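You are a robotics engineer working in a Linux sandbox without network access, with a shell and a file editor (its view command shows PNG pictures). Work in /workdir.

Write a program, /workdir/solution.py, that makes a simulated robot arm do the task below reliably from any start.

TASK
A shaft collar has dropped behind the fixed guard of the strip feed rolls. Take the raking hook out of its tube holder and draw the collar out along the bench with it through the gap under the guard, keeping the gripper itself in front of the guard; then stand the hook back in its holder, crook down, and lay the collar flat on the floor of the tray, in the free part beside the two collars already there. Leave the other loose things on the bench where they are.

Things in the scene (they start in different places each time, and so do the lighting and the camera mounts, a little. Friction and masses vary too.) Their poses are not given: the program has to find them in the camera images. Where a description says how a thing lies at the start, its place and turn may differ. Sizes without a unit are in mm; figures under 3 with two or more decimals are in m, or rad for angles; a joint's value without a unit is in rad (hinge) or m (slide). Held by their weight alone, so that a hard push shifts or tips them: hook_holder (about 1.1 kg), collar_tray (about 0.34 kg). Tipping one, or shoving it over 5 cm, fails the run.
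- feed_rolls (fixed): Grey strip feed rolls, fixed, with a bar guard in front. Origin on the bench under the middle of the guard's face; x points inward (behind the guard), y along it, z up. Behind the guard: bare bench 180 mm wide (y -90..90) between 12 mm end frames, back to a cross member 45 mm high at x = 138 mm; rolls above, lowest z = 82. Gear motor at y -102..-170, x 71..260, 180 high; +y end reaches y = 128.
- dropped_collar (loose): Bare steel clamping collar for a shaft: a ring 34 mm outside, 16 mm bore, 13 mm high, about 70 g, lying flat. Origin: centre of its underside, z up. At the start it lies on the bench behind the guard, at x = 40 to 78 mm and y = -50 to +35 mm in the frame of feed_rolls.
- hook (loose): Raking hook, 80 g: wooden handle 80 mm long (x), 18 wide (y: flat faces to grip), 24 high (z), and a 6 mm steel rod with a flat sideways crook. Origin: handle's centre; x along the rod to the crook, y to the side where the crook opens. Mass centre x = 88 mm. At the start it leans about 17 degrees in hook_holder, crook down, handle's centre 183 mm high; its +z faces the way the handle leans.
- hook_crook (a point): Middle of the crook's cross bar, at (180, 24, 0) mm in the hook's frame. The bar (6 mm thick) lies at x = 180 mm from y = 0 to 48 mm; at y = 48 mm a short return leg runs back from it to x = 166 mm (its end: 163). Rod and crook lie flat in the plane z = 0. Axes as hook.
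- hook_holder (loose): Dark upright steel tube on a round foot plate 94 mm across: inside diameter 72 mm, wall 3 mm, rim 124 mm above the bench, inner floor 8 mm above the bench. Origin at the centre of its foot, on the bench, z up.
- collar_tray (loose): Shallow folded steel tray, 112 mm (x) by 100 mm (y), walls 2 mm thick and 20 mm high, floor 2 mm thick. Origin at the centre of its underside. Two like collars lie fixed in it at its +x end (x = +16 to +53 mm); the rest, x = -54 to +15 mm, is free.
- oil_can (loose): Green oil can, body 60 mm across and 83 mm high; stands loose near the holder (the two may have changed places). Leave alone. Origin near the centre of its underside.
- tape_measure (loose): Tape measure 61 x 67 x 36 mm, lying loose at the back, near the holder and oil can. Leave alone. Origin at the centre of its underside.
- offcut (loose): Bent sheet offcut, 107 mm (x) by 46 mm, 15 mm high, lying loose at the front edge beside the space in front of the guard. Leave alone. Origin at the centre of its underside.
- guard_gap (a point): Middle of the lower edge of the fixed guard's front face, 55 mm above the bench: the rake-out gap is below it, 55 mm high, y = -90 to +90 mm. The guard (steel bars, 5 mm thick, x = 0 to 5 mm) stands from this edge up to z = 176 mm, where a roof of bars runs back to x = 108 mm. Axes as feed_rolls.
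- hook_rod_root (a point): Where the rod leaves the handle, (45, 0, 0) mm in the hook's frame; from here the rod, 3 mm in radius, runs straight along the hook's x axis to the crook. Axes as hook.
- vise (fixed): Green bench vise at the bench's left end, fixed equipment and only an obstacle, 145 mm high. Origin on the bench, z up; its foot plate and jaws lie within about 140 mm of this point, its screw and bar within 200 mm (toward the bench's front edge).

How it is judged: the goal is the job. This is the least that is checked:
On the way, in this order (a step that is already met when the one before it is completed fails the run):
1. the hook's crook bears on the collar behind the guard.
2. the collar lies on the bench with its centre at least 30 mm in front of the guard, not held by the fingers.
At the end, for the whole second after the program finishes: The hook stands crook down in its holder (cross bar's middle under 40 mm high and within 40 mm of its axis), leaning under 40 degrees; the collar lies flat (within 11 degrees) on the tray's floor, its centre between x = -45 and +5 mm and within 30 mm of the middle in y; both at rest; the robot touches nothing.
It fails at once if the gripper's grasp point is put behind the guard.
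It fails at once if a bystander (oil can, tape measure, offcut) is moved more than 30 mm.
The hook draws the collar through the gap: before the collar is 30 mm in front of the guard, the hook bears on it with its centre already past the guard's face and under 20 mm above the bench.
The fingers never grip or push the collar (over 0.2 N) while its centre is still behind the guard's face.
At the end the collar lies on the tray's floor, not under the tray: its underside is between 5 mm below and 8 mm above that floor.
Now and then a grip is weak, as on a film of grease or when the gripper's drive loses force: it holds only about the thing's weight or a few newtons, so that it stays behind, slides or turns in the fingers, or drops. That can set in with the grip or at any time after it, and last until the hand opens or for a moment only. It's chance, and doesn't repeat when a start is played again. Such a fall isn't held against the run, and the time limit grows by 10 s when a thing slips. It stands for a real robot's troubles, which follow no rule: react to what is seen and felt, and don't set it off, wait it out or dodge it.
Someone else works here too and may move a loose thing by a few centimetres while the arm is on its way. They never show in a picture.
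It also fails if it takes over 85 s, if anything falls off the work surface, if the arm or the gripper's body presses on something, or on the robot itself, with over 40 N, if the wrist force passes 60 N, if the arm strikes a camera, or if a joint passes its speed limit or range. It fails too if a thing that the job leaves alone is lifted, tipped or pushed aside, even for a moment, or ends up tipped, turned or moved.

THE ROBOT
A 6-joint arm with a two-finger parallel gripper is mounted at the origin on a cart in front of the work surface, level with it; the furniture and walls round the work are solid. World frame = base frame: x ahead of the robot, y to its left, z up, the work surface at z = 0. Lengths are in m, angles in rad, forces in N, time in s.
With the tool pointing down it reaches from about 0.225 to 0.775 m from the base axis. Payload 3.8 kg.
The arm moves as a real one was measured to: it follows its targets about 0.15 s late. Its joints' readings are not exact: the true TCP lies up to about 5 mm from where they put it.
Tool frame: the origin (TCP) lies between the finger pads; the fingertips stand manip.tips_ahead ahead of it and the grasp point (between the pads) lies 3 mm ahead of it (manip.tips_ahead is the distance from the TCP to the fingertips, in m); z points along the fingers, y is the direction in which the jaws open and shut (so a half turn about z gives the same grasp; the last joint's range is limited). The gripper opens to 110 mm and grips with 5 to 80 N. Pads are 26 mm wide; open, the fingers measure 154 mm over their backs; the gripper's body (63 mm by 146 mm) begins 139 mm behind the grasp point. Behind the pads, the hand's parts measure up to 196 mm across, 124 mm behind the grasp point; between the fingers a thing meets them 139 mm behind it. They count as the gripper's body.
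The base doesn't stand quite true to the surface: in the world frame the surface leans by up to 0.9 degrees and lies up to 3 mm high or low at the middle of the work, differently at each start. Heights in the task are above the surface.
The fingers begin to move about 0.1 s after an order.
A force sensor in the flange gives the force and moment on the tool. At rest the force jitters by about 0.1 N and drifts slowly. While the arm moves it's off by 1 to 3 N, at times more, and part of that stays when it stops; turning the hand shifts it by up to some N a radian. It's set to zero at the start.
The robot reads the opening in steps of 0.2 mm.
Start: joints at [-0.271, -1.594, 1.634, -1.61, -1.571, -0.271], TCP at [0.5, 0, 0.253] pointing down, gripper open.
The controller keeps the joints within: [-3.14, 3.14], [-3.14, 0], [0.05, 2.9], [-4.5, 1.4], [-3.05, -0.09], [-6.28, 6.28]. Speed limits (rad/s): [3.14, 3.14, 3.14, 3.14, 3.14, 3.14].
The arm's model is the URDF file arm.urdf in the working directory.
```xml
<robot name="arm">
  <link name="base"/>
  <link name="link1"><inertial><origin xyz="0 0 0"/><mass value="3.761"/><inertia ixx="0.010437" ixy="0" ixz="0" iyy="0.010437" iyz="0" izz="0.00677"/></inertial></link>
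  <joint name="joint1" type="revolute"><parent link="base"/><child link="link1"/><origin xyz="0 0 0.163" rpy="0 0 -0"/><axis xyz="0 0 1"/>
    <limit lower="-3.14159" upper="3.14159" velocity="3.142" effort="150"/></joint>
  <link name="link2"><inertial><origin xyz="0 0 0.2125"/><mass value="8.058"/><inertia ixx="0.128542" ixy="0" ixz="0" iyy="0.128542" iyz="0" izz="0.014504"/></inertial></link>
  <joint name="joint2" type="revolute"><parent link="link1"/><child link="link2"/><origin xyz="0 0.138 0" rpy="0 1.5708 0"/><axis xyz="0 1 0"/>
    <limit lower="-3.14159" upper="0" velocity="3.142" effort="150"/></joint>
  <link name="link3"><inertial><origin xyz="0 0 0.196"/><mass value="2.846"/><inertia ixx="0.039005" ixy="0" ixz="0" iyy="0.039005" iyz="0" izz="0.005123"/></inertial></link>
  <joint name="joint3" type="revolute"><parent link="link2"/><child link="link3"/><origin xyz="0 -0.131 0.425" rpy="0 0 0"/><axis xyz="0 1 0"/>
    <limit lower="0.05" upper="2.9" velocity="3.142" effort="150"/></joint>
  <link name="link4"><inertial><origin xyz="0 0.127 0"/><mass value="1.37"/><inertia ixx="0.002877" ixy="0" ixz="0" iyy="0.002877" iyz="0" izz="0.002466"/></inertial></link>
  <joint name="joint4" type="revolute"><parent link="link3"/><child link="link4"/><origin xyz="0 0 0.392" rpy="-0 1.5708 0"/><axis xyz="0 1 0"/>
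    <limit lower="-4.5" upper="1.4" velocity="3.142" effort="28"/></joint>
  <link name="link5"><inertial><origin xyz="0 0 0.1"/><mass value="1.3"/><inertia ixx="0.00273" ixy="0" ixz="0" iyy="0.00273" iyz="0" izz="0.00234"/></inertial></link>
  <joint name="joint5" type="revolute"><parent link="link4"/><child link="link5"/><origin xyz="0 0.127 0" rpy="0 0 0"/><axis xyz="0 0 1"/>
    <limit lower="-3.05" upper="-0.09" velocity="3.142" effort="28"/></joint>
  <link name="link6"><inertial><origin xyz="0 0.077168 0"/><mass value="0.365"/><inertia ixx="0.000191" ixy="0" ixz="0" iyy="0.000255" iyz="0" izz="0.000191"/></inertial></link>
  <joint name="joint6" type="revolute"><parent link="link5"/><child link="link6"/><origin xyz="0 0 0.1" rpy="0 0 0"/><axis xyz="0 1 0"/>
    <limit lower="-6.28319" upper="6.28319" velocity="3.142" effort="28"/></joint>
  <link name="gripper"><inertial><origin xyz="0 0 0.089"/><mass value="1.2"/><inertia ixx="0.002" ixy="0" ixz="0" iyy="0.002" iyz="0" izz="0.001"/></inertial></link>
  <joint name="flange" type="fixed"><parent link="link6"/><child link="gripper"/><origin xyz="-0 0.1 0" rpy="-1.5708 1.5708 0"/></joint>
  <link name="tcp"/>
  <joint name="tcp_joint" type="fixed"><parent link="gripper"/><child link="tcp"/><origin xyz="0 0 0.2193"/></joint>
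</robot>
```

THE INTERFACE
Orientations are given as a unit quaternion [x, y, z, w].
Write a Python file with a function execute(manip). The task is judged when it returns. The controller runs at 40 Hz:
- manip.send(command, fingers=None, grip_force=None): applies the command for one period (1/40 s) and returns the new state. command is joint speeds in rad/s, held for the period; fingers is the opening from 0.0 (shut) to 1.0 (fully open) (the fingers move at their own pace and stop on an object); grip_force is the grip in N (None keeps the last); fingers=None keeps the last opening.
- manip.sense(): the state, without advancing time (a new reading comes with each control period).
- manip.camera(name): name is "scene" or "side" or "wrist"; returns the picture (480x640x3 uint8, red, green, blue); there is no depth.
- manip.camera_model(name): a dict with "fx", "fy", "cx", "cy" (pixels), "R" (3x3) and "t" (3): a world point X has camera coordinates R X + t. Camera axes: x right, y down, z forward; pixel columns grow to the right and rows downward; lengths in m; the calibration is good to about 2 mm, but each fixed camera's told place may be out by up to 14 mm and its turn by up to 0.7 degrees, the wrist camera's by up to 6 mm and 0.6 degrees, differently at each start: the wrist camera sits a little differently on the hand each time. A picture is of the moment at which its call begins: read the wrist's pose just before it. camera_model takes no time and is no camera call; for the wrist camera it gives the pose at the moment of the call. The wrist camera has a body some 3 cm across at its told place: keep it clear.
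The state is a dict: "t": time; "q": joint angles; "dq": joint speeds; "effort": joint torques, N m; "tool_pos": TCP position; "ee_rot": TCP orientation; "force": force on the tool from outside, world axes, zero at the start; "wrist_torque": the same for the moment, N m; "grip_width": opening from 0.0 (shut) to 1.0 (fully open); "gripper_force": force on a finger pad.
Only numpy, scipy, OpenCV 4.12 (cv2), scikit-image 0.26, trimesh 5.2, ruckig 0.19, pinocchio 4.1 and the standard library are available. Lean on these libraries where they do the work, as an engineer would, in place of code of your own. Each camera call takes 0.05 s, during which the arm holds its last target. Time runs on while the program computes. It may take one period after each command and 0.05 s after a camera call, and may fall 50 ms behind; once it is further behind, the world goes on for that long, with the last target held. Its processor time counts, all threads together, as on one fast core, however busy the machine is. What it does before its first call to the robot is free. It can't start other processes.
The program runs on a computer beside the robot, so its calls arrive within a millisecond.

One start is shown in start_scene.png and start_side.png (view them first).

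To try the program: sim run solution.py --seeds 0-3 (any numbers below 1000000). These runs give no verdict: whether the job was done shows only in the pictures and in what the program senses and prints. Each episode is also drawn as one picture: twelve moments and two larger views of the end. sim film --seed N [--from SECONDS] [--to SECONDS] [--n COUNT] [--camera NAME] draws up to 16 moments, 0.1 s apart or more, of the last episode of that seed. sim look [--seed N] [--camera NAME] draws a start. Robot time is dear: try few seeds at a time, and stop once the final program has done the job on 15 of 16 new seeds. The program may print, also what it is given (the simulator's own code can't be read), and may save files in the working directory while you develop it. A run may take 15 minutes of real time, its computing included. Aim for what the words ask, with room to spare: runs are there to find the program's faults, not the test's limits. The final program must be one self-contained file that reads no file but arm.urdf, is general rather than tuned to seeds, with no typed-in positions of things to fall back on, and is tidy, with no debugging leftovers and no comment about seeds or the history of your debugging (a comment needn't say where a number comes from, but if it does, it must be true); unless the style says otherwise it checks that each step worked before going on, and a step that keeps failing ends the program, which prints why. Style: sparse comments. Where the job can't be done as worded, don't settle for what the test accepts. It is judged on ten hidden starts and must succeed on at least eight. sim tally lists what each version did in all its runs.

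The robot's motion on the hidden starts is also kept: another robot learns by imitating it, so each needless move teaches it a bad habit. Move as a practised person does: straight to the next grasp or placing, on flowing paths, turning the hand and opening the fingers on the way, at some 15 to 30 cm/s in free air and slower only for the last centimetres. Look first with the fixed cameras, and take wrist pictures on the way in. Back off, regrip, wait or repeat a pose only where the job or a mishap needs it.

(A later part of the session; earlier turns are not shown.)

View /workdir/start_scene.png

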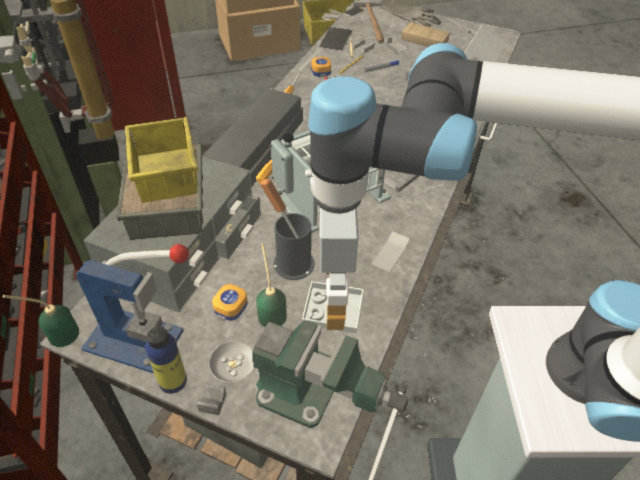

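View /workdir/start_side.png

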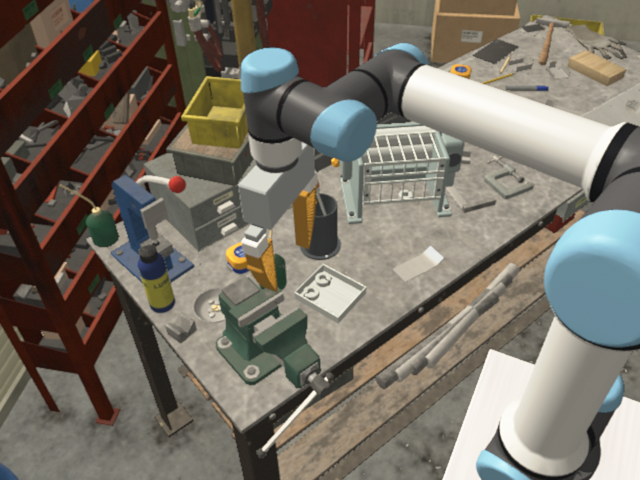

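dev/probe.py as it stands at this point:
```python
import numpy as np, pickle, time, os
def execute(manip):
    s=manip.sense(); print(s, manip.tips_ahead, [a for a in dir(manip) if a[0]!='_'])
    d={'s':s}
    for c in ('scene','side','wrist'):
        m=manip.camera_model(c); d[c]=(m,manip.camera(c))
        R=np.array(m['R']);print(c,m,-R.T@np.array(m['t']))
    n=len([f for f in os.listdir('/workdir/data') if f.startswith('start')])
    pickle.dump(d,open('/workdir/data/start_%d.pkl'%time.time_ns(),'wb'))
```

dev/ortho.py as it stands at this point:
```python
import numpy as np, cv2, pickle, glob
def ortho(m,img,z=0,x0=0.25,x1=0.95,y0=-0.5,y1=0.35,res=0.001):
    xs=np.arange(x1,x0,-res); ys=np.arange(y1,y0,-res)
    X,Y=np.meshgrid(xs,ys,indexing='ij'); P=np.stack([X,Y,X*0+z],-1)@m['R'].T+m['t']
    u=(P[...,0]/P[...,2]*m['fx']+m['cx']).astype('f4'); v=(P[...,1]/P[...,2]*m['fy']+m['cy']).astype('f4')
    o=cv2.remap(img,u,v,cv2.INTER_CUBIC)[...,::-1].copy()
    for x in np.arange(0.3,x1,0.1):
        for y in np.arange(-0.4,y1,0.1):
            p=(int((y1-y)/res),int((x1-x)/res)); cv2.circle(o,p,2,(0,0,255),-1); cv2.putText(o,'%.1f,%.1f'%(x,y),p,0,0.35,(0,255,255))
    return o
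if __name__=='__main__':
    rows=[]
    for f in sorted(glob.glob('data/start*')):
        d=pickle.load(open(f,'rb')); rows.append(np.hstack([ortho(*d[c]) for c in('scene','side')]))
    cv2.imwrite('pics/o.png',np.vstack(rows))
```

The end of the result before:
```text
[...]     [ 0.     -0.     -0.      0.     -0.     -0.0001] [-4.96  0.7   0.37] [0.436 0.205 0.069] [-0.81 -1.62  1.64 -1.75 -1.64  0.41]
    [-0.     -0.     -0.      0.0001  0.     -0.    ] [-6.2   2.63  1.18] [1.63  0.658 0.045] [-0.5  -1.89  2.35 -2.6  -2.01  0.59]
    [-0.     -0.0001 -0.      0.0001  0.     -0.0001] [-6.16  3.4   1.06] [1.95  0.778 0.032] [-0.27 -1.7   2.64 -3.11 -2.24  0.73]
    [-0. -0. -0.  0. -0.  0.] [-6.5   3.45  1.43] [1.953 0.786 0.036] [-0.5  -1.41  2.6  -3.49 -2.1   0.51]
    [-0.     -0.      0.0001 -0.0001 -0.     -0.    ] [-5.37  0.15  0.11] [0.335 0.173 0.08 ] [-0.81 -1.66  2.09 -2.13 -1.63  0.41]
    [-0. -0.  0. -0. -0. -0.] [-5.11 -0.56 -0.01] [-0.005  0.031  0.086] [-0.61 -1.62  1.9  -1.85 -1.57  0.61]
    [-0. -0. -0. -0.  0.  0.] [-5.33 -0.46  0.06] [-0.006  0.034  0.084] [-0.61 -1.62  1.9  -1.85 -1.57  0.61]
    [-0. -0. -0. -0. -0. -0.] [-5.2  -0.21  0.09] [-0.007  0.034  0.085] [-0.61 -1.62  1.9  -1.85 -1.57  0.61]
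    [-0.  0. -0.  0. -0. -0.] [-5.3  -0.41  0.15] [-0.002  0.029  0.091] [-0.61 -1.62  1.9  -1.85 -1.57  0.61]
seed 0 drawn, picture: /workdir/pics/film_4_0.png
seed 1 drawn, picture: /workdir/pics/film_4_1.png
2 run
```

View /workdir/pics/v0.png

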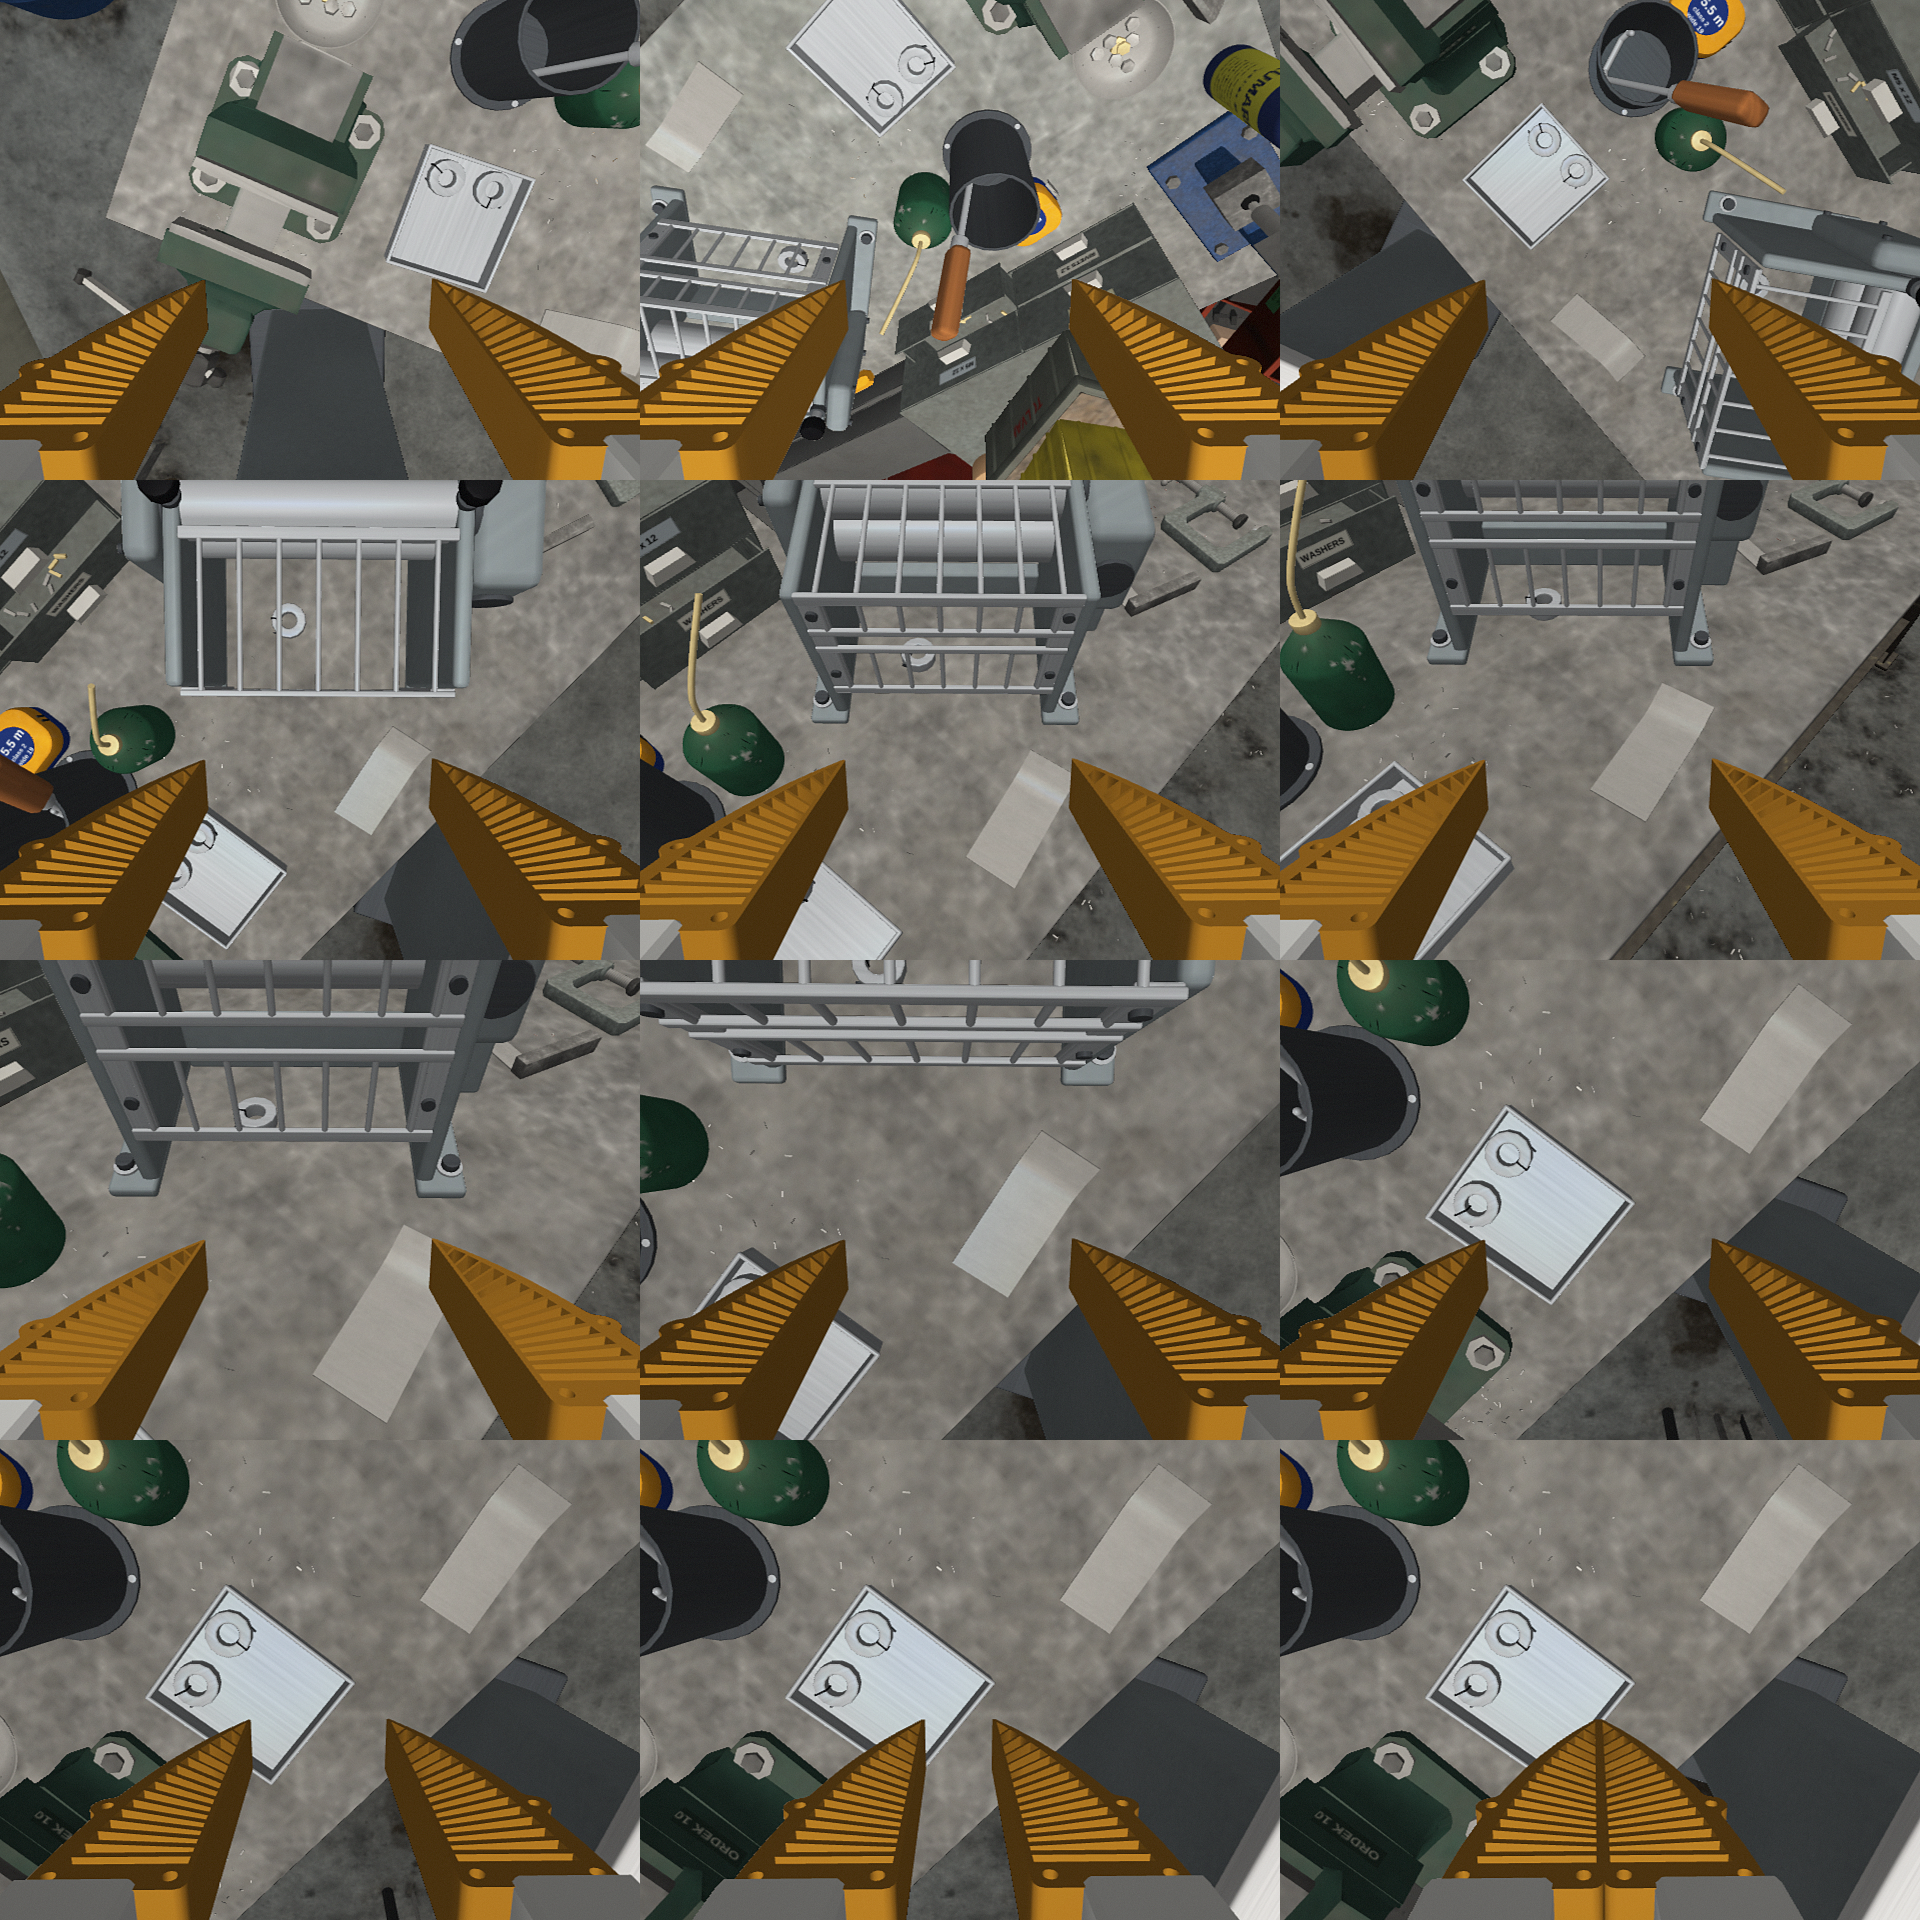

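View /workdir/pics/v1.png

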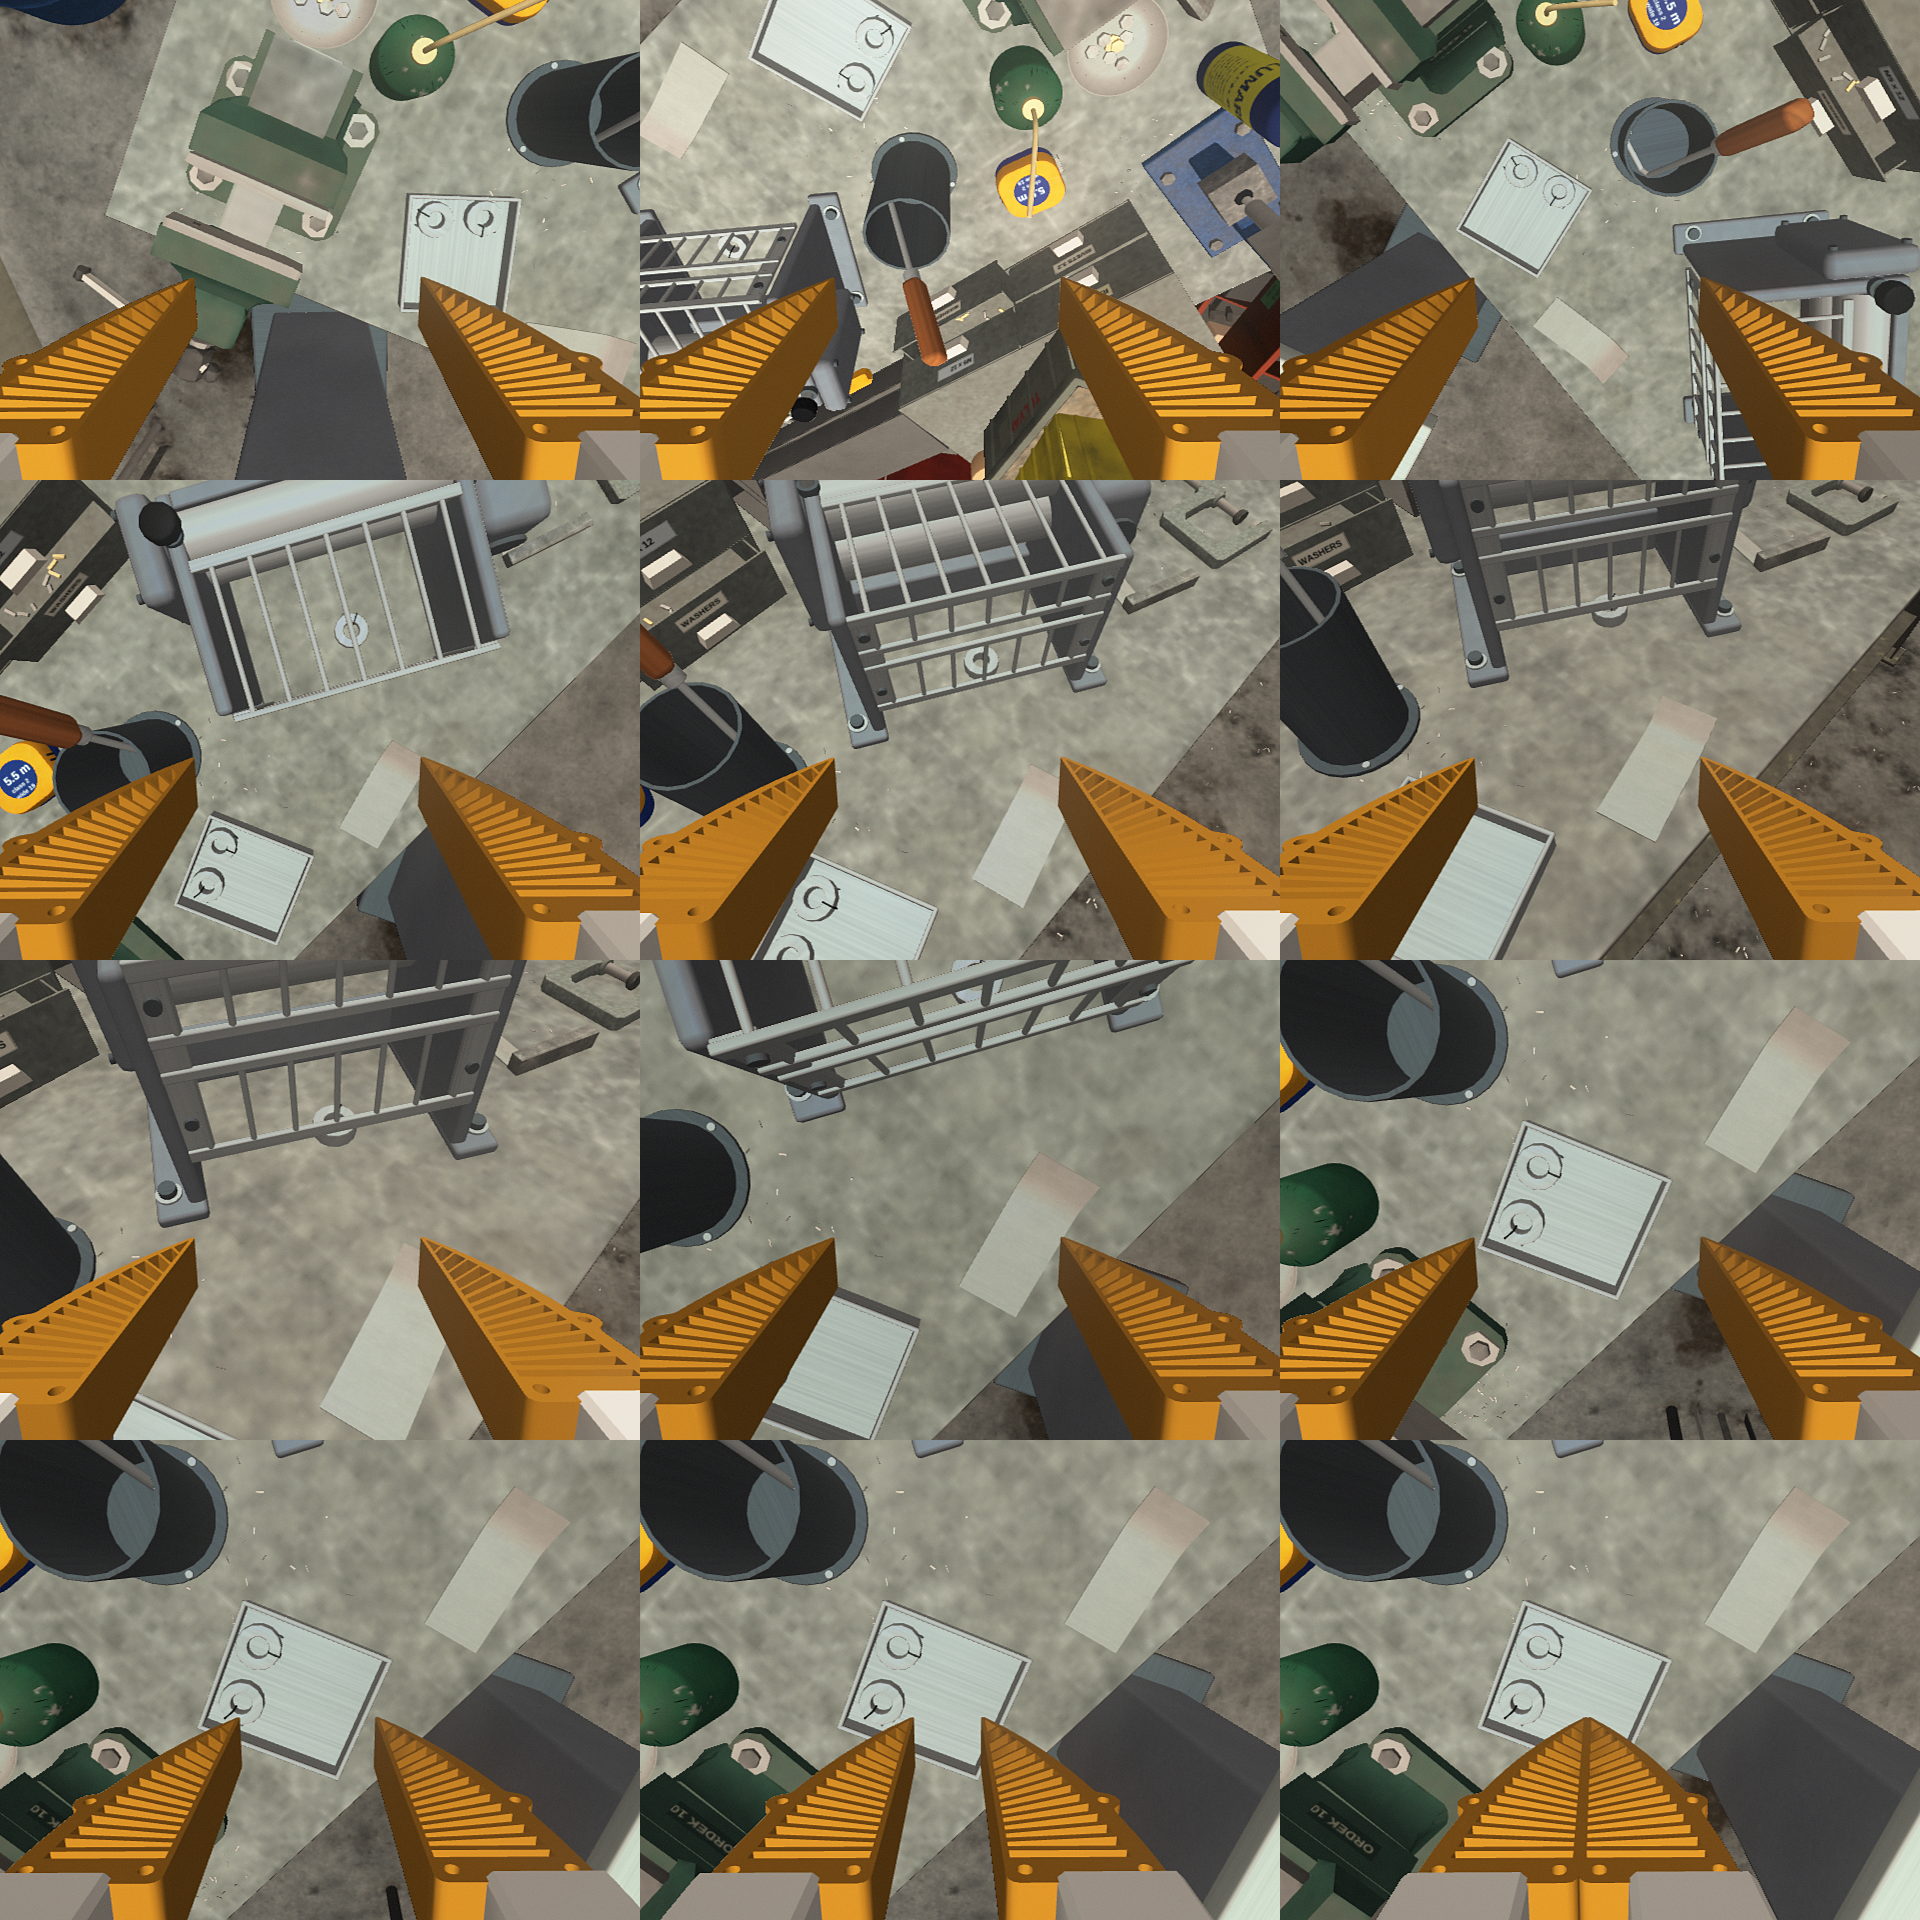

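```bash
cd /workdir; cat > dev/c.py <<'E'
import pickle,glob,cv2,numpy as np
from scipy.spatial.transform import Rotation as Ro
V=[pickle.load(open(f,'rb')) for f in sorted(glob.glob('/workdir/data/views*'))]
def zoom(img,x0,y0,w,h,k,step=10):
    o=cv2.resize(img[y0:y0+h,x0:x0+w,::-1],None,fx=k,fy=k,interpolation=cv2.INTER_CUBIC)
    for x in range(-(-x0//step)*step,x0+w,step):
        X=int((x-x0+.5)*k); cv2.line(o,(X,0),(X,8),(0,0,255)); 
        if x%(2*step)==0: cv2.putText(o,str(x),(X-10,20),0,.4,(0,255,255))
    for y in range(-(-y0//step)*step,y0+h,step):
        Y=int((y-y0+.5)*k); cv2.line(o,(0,Y),(8,Y),(0,0,255))
        if y%(2*step)==0: cv2.putText(o,str(y),(10,Y+4),0,.4,(0,255,255))
    return o
E
cd dev; python -c "
from c import *
sh=V[0][0]
cv2.imwrite('../pics/z.png',np.vstack([zoom(sh[i]['wrist'][1],0,270,640,210,3) for i in (8,10,11)]))
for i in (8,9,10,11): print(sh[i]['s']['grip_width'])
m=sh[0]['wrist'][0]; s=sh[0]['s']; R=Ro.from_quat(s['ee_rot']).as_matrix(); print(m['R']@R, R.T@(-m['R'].T@m['t']-s['tool_pos']))
log=V[0][1]; q=np.array([l[0] for l in log]); a=np.array([l[1]['q'] for l in log])
print(np.round(np.c_[q[:60:3,5],a[:60:3,5]],3)); 
v=np.diff(q[:,5]); print(np.sum((q-a)[1:,5]*v)/np.sum(v*v)/40)
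print([round(l[1]['grip_width'],2) for l in log[-120:-80]])
print(np.round([l[1]['force'] for l in log[400:520:4]],2))
hsv=cv2.cvtColor(sh[1]['wrist'][1],cv2.COLOR_RGB2HSV); print(hsv[290,310],hsv[300,305],hsv[350,170],hsv[400,80],hsv[460,60],hsv[290,262])
"
```

View /workdir/pics/z.png

```text
1.0005067873303168
0.6007058823529412
0.2993484162895928
0.004018099547511312
[[-4.73029762e-04 -9.99999838e-01 -3.15315413e-04]
 [ 9.66857118e-01 -3.76846621e-04 -2.55317784e-01]
 [ 2.55317624e-01 -4.25637863e-04  9.66857140e-01]] [-0.08571021 -0.00062545 -0.19908724]
[[-0.271 -0.271]
 [-0.274 -0.271]
 [-0.284 -0.273]
 [-0.307 -0.279]
 [-0.345 -0.294]
 [-0.399 -0.322]
 [-0.471 -0.364]
 [-0.558 -0.422]
 [-0.659 -0.496]
 [-0.772 -0.585]
 [-0.896 -0.688]
 [-1.027 -0.802]
 [-1.164 -0.926]
 [-1.306 -1.057]
 [-1.451 -1.194]
 [-1.595 -1.335]
 [-1.738 -1.479]
 [-1.875 -1.622]
 [-2.004 -1.762]
 [-2.119 -1.895]]
0.13274324641122887
[1.0, 1.0, 1.0, 1.0, 0.97, 0.92, 0.85, 0.77, 0.7, 0.66, 0.63, 0.62, 0.61, 0.61, 0.6, 0.6, 0.6, 0.6, 0.6, 0.6, 0.6, 0.6, 0.6, 0.6, 0.6, 0.6, 0.6, 0.6, 0.6, 0.6, 0.6, 0.6, 0.6, 0.6, 0.6, 0.6, 0.6, 0.6, 0.6, 0.6]
[[ 5.56 -5.55  1.35]
 [ 5.37 -5.42  1.52]
 [ 5.46 -5.67  1.37]
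 [ 5.4  -5.25  1.42]
 [ 4.47 -5.15  1.32]
 [ 5.32 -5.61  0.44]
 [ 4.94 -5.11  0.86]
 [ 4.76 -5.5   1.95]
 [ 5.49 -5.89  2.03]
 [ 4.64 -5.91  1.5 ]
 [ 5.88 -6.27  1.36]
 [ 5.42 -6.41  0.53]
 [ 5.89 -6.03  1.02]
 [ 5.2  -5.35  1.15]
 [ 5.08 -5.01  1.15]
 [ 5.18 -4.88  0.99]
 [ 5.1  -5.05  1.17]
 [ 4.97 -5.05  1.28]
 [ 5.04 -4.84  1.24]
 [ 5.34 -5.11  1.1 ]
 [ 5.68 -4.94  0.67]
 [ 5.16 -4.99  0.8 ]
 [ 4.93 -5.08 -0.36]
 [ 5.4  -4.68  0.02]
 [ 4.73 -5.1   0.8 ]
 [ 5.51 -5.74  0.02]
 [ 5.7  -5.35  0.83]
 [ 5.28 -5.97  1.22]
 [ 4.9  -5.46  0.34]
 [ 4.57 -5.86  1.74]]
[ 13 171 152] [ 13 167 139] [ 18 204  95] [ 19 203 210] [ 19 201 211] [ 22  93 226]
```

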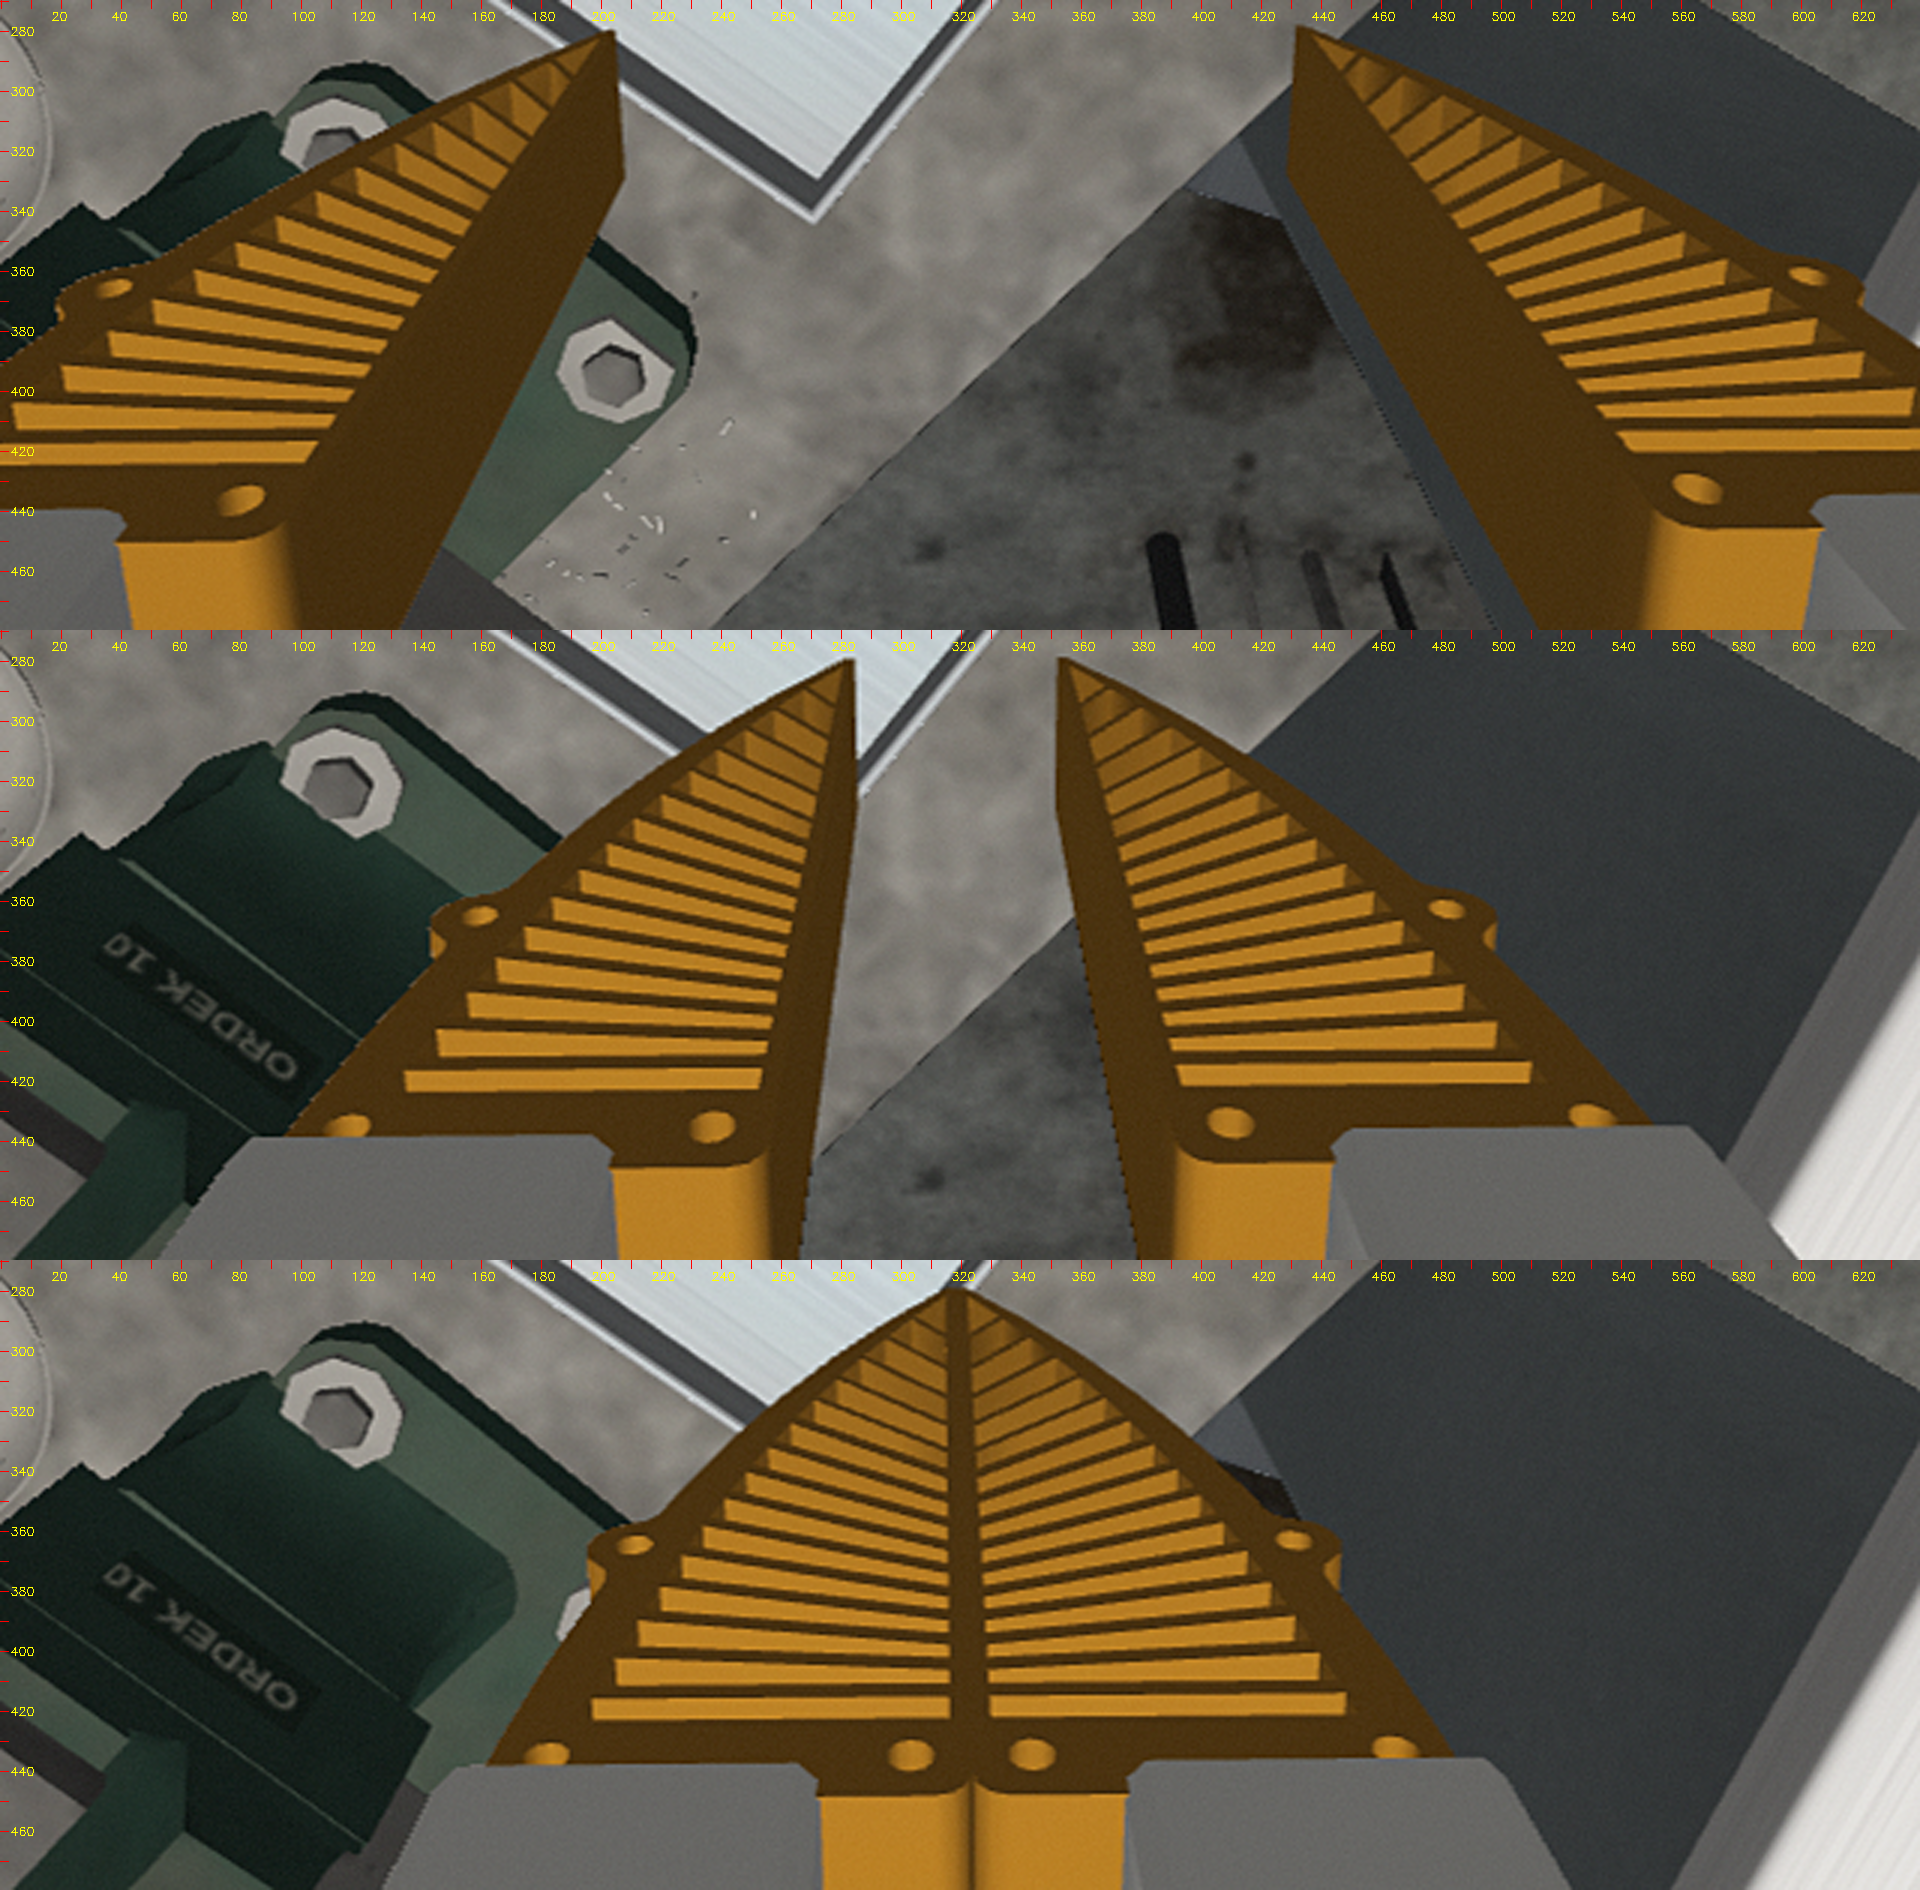

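```bash
cd /workdir; rm data/start_*; sed -i 's/; print(s, manip.*//; s/;print(c,m,.*//' dev/probe.py; sim run dev/probe.py --seeds 0-15 | tail -1
cd dev; cat > fing.py <<'E'
from c import *
from scipy.optimize import least_squares
sh=V[0][0]; m=sh[0]['wrist'][0]; s=sh[0]['s']; R=Ro.from_quat(s['ee_rot']).as_matrix(); Rc=m['R']@R; pc=R.T@(-m['R'].T@m['t']-s['tool_pos'])*1e3
def cam(p): return Ro.from_rotvec(p[3:6]*1e-3).as_matrix()@Rc, pc+p[:3]
def proj(p,X):
    r,c=cam(p); Y=(np.atleast_2d(X)-c)@r.T; return Y[:,:2]/Y[:,2:]*m['fx']+[m['cx'],m['cy']]
obs=[(55.03,1,0,204,279.7),(55.03,1,1,207.5,328),(55.03,1,2,37.5,365.5),(55.03,1,3,80,436),(55.03,-1,0,432,278.5),(55.03,-1,1,429,327),(55.03,-1,2,602,361.5),(55.03,-1,3,565,432),
(16.46,1,0,283.3,279),(16.46,1,1,285,328),(16.46,1,2,159.5,364.5),(16.46,1,3,237,435),(16.46,-1,0,352,278.7),(16.46,-1,1,351,327.5),(16.46,-1,2,482,362.5),(16.46,-1,3,409.5,433.5),
(.2,1,2,211,364.3),(.2,-1,2,430,363),(.2,1,3,302.5,434.5),(.2,-1,3,343,434.3)]
def res(p):
    L=np.array([[-p[11],p[10],22],[p[11],p[10],22],[-p[11],p[6],p[7]],[-p[11],p[8],p[9]]]); r=[]
    for w,sg,k,u,v in obs: r+=list(proj(p,[L[k,0],sg*(L[k,1]+w),L[k,2]])[0]-[u,v])
    return np.r_[r,p[:3]/6,p[3:6]/10]
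o=least_squares(res,np.r_[np.zeros(6),30,-50,5,-100,0,13]); print(np.round(o.x,2),np.round(o.fun,1)); p=o.x
def back(u,v,x):
    r,c=cam(p); d=r.T@np.array([(u-m['cx'])/m['fx'],(v-m['cy'])/m['fx'],1]); return c+d*(x-c[0])/d[0]
img=sh[10]['wrist'][1]; hsv=cv2.cvtColor(img,cv2.COLOR_RGB2HSV); S=hsv[...,1].astype(float)
for v in range(282,436,8):
    us=np.where(S[v]>150)[0]; print(v,np.round(back(us[0]-.5,v,-p[11])-[0,16.46,0],1),np.round(back(us[-1]+.5,v,-p[11])+[0,16.46,0],1))
for u,v in((140,438),(190,437.7),(500,435.3),(203,448),(245,448),(204,455)): print(u,v,back(u,v,-p[11]))
print(proj(p,[[p[11],55.03+p[10],z] for z in (22,-20,-60,-70)]))
E
python fing.py
python - <<'E'
from c import *
from ortho import ortho
sh=V[0][0]
cv2.imwrite('../pics/z.png',np.vstack([np.hstack([zoom(sh[3]['wrist'][1],140,0,360,240,2.5),zoom(sh[4]['wrist'][1],120,0,360,240,2.5)]),np.hstack([zoom(sh[6]['wrist'][1],100,0,360,240,2.5),zoom(sh[6]['side'][1],320,100,180,120,5)])]))
E
```

View /workdir/pics/z.png

```text
16 run
[ -2.44   2.74   3.09   0.3   -6.93  -5.3   34.65 -59.98   4.8  -94.84
   0.14  12.79] [ 0.1 -0.1 -0.1  0.3 -0.2 -0.  -0.3  0.1 -0.2 -0.1 -0.2 -0.1 -0.   0.1
 -0.2  0.3  0.6  0.2 -0.  -0.2  0.1  0.1 -0.2 -0.1  0.4  0.1  0.6 -0.1
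 -0.6 -0.  -0.3  0.  -0.  -0.   0.4 -0.2  0.4 -0.1  0.4 -0.3 -0.4  0.5
  0.5  0.  -0.7 -0.5]
282 [-12.8   3.4  18. ] [-12.8  -4.1  17.3]
290 [-12.8   9.4   7.2] [-12.8 -10.7   6.3]
298 [-12.8  14.5  -2.7] [-12.8 -15.4  -3.7]
306 [-12.8  19.1 -11.7] [-12.8 -19.8 -12.8]
314 [-12.8  22.5 -19.9] [-12.8 -23.4 -21.1]
322 [-12.8  25.3 -27.6] [-12.8 -26.3 -28.8]
330 [-12.8  27.9 -34.6] [-12.8 -28.6 -35.9]
338 [-12.8  29.9 -41.2] [-12.8 -30.4 -42.5]
346 [-12.8  87.9 -46.5] [-12.8 -32.1 -48.6]
354 [-12.8  33.2 -53. ] [-12.8 -34.  -54.4]
362 [-12.8  39.  -58.2] [-12.8 -39.6 -59.8]
370 [-12.8  38.6 -63.2] [-12.8 -38.3 -64.7]
378 [-12.8  36.7 -67.9] [-12.8 -36.6 -69.4]
386 [-12.8  37.5 -72.3] [-12.8 -37.2 -73.8]
394 [-12.8  59.3 -76.2] [-12.8 -37.9 -77.9]
402 [-12.8  53.9 -80.2] [-12.8 -38.4 -81.8]
410 [-12.8  38.9 -84.1] [-12.8 -38.7 -85.5]
418 [-12.8  39.3 -87.6] [-12.8 -39.  -89. ]
426 [-12.8  38.9 -90.9] [-12.8 -39.3 -92.3]
434 [-12.8  39.3 -94.1] [-12.8 -39.5 -95.4]
140 438 [-12.7860246   44.72947895 -95.73369717]
190 437.7 [-12.7860246   32.53873347 -95.76967915]
500 435.3 [-12.7860246  -43.38028211 -95.78971445]
203 448 [-12.7860246   28.52123463 -99.56239187]
245 448 [-12.7860246   18.57988842 -99.68207368]
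204 455 [ -12.7860246    27.74820397 -101.98528024]
[[207.38483845 328.31095823]
 [185.45715956 371.95383072]
 [154.02126699 434.52099333]
 [143.58186781 455.29863103]]
```

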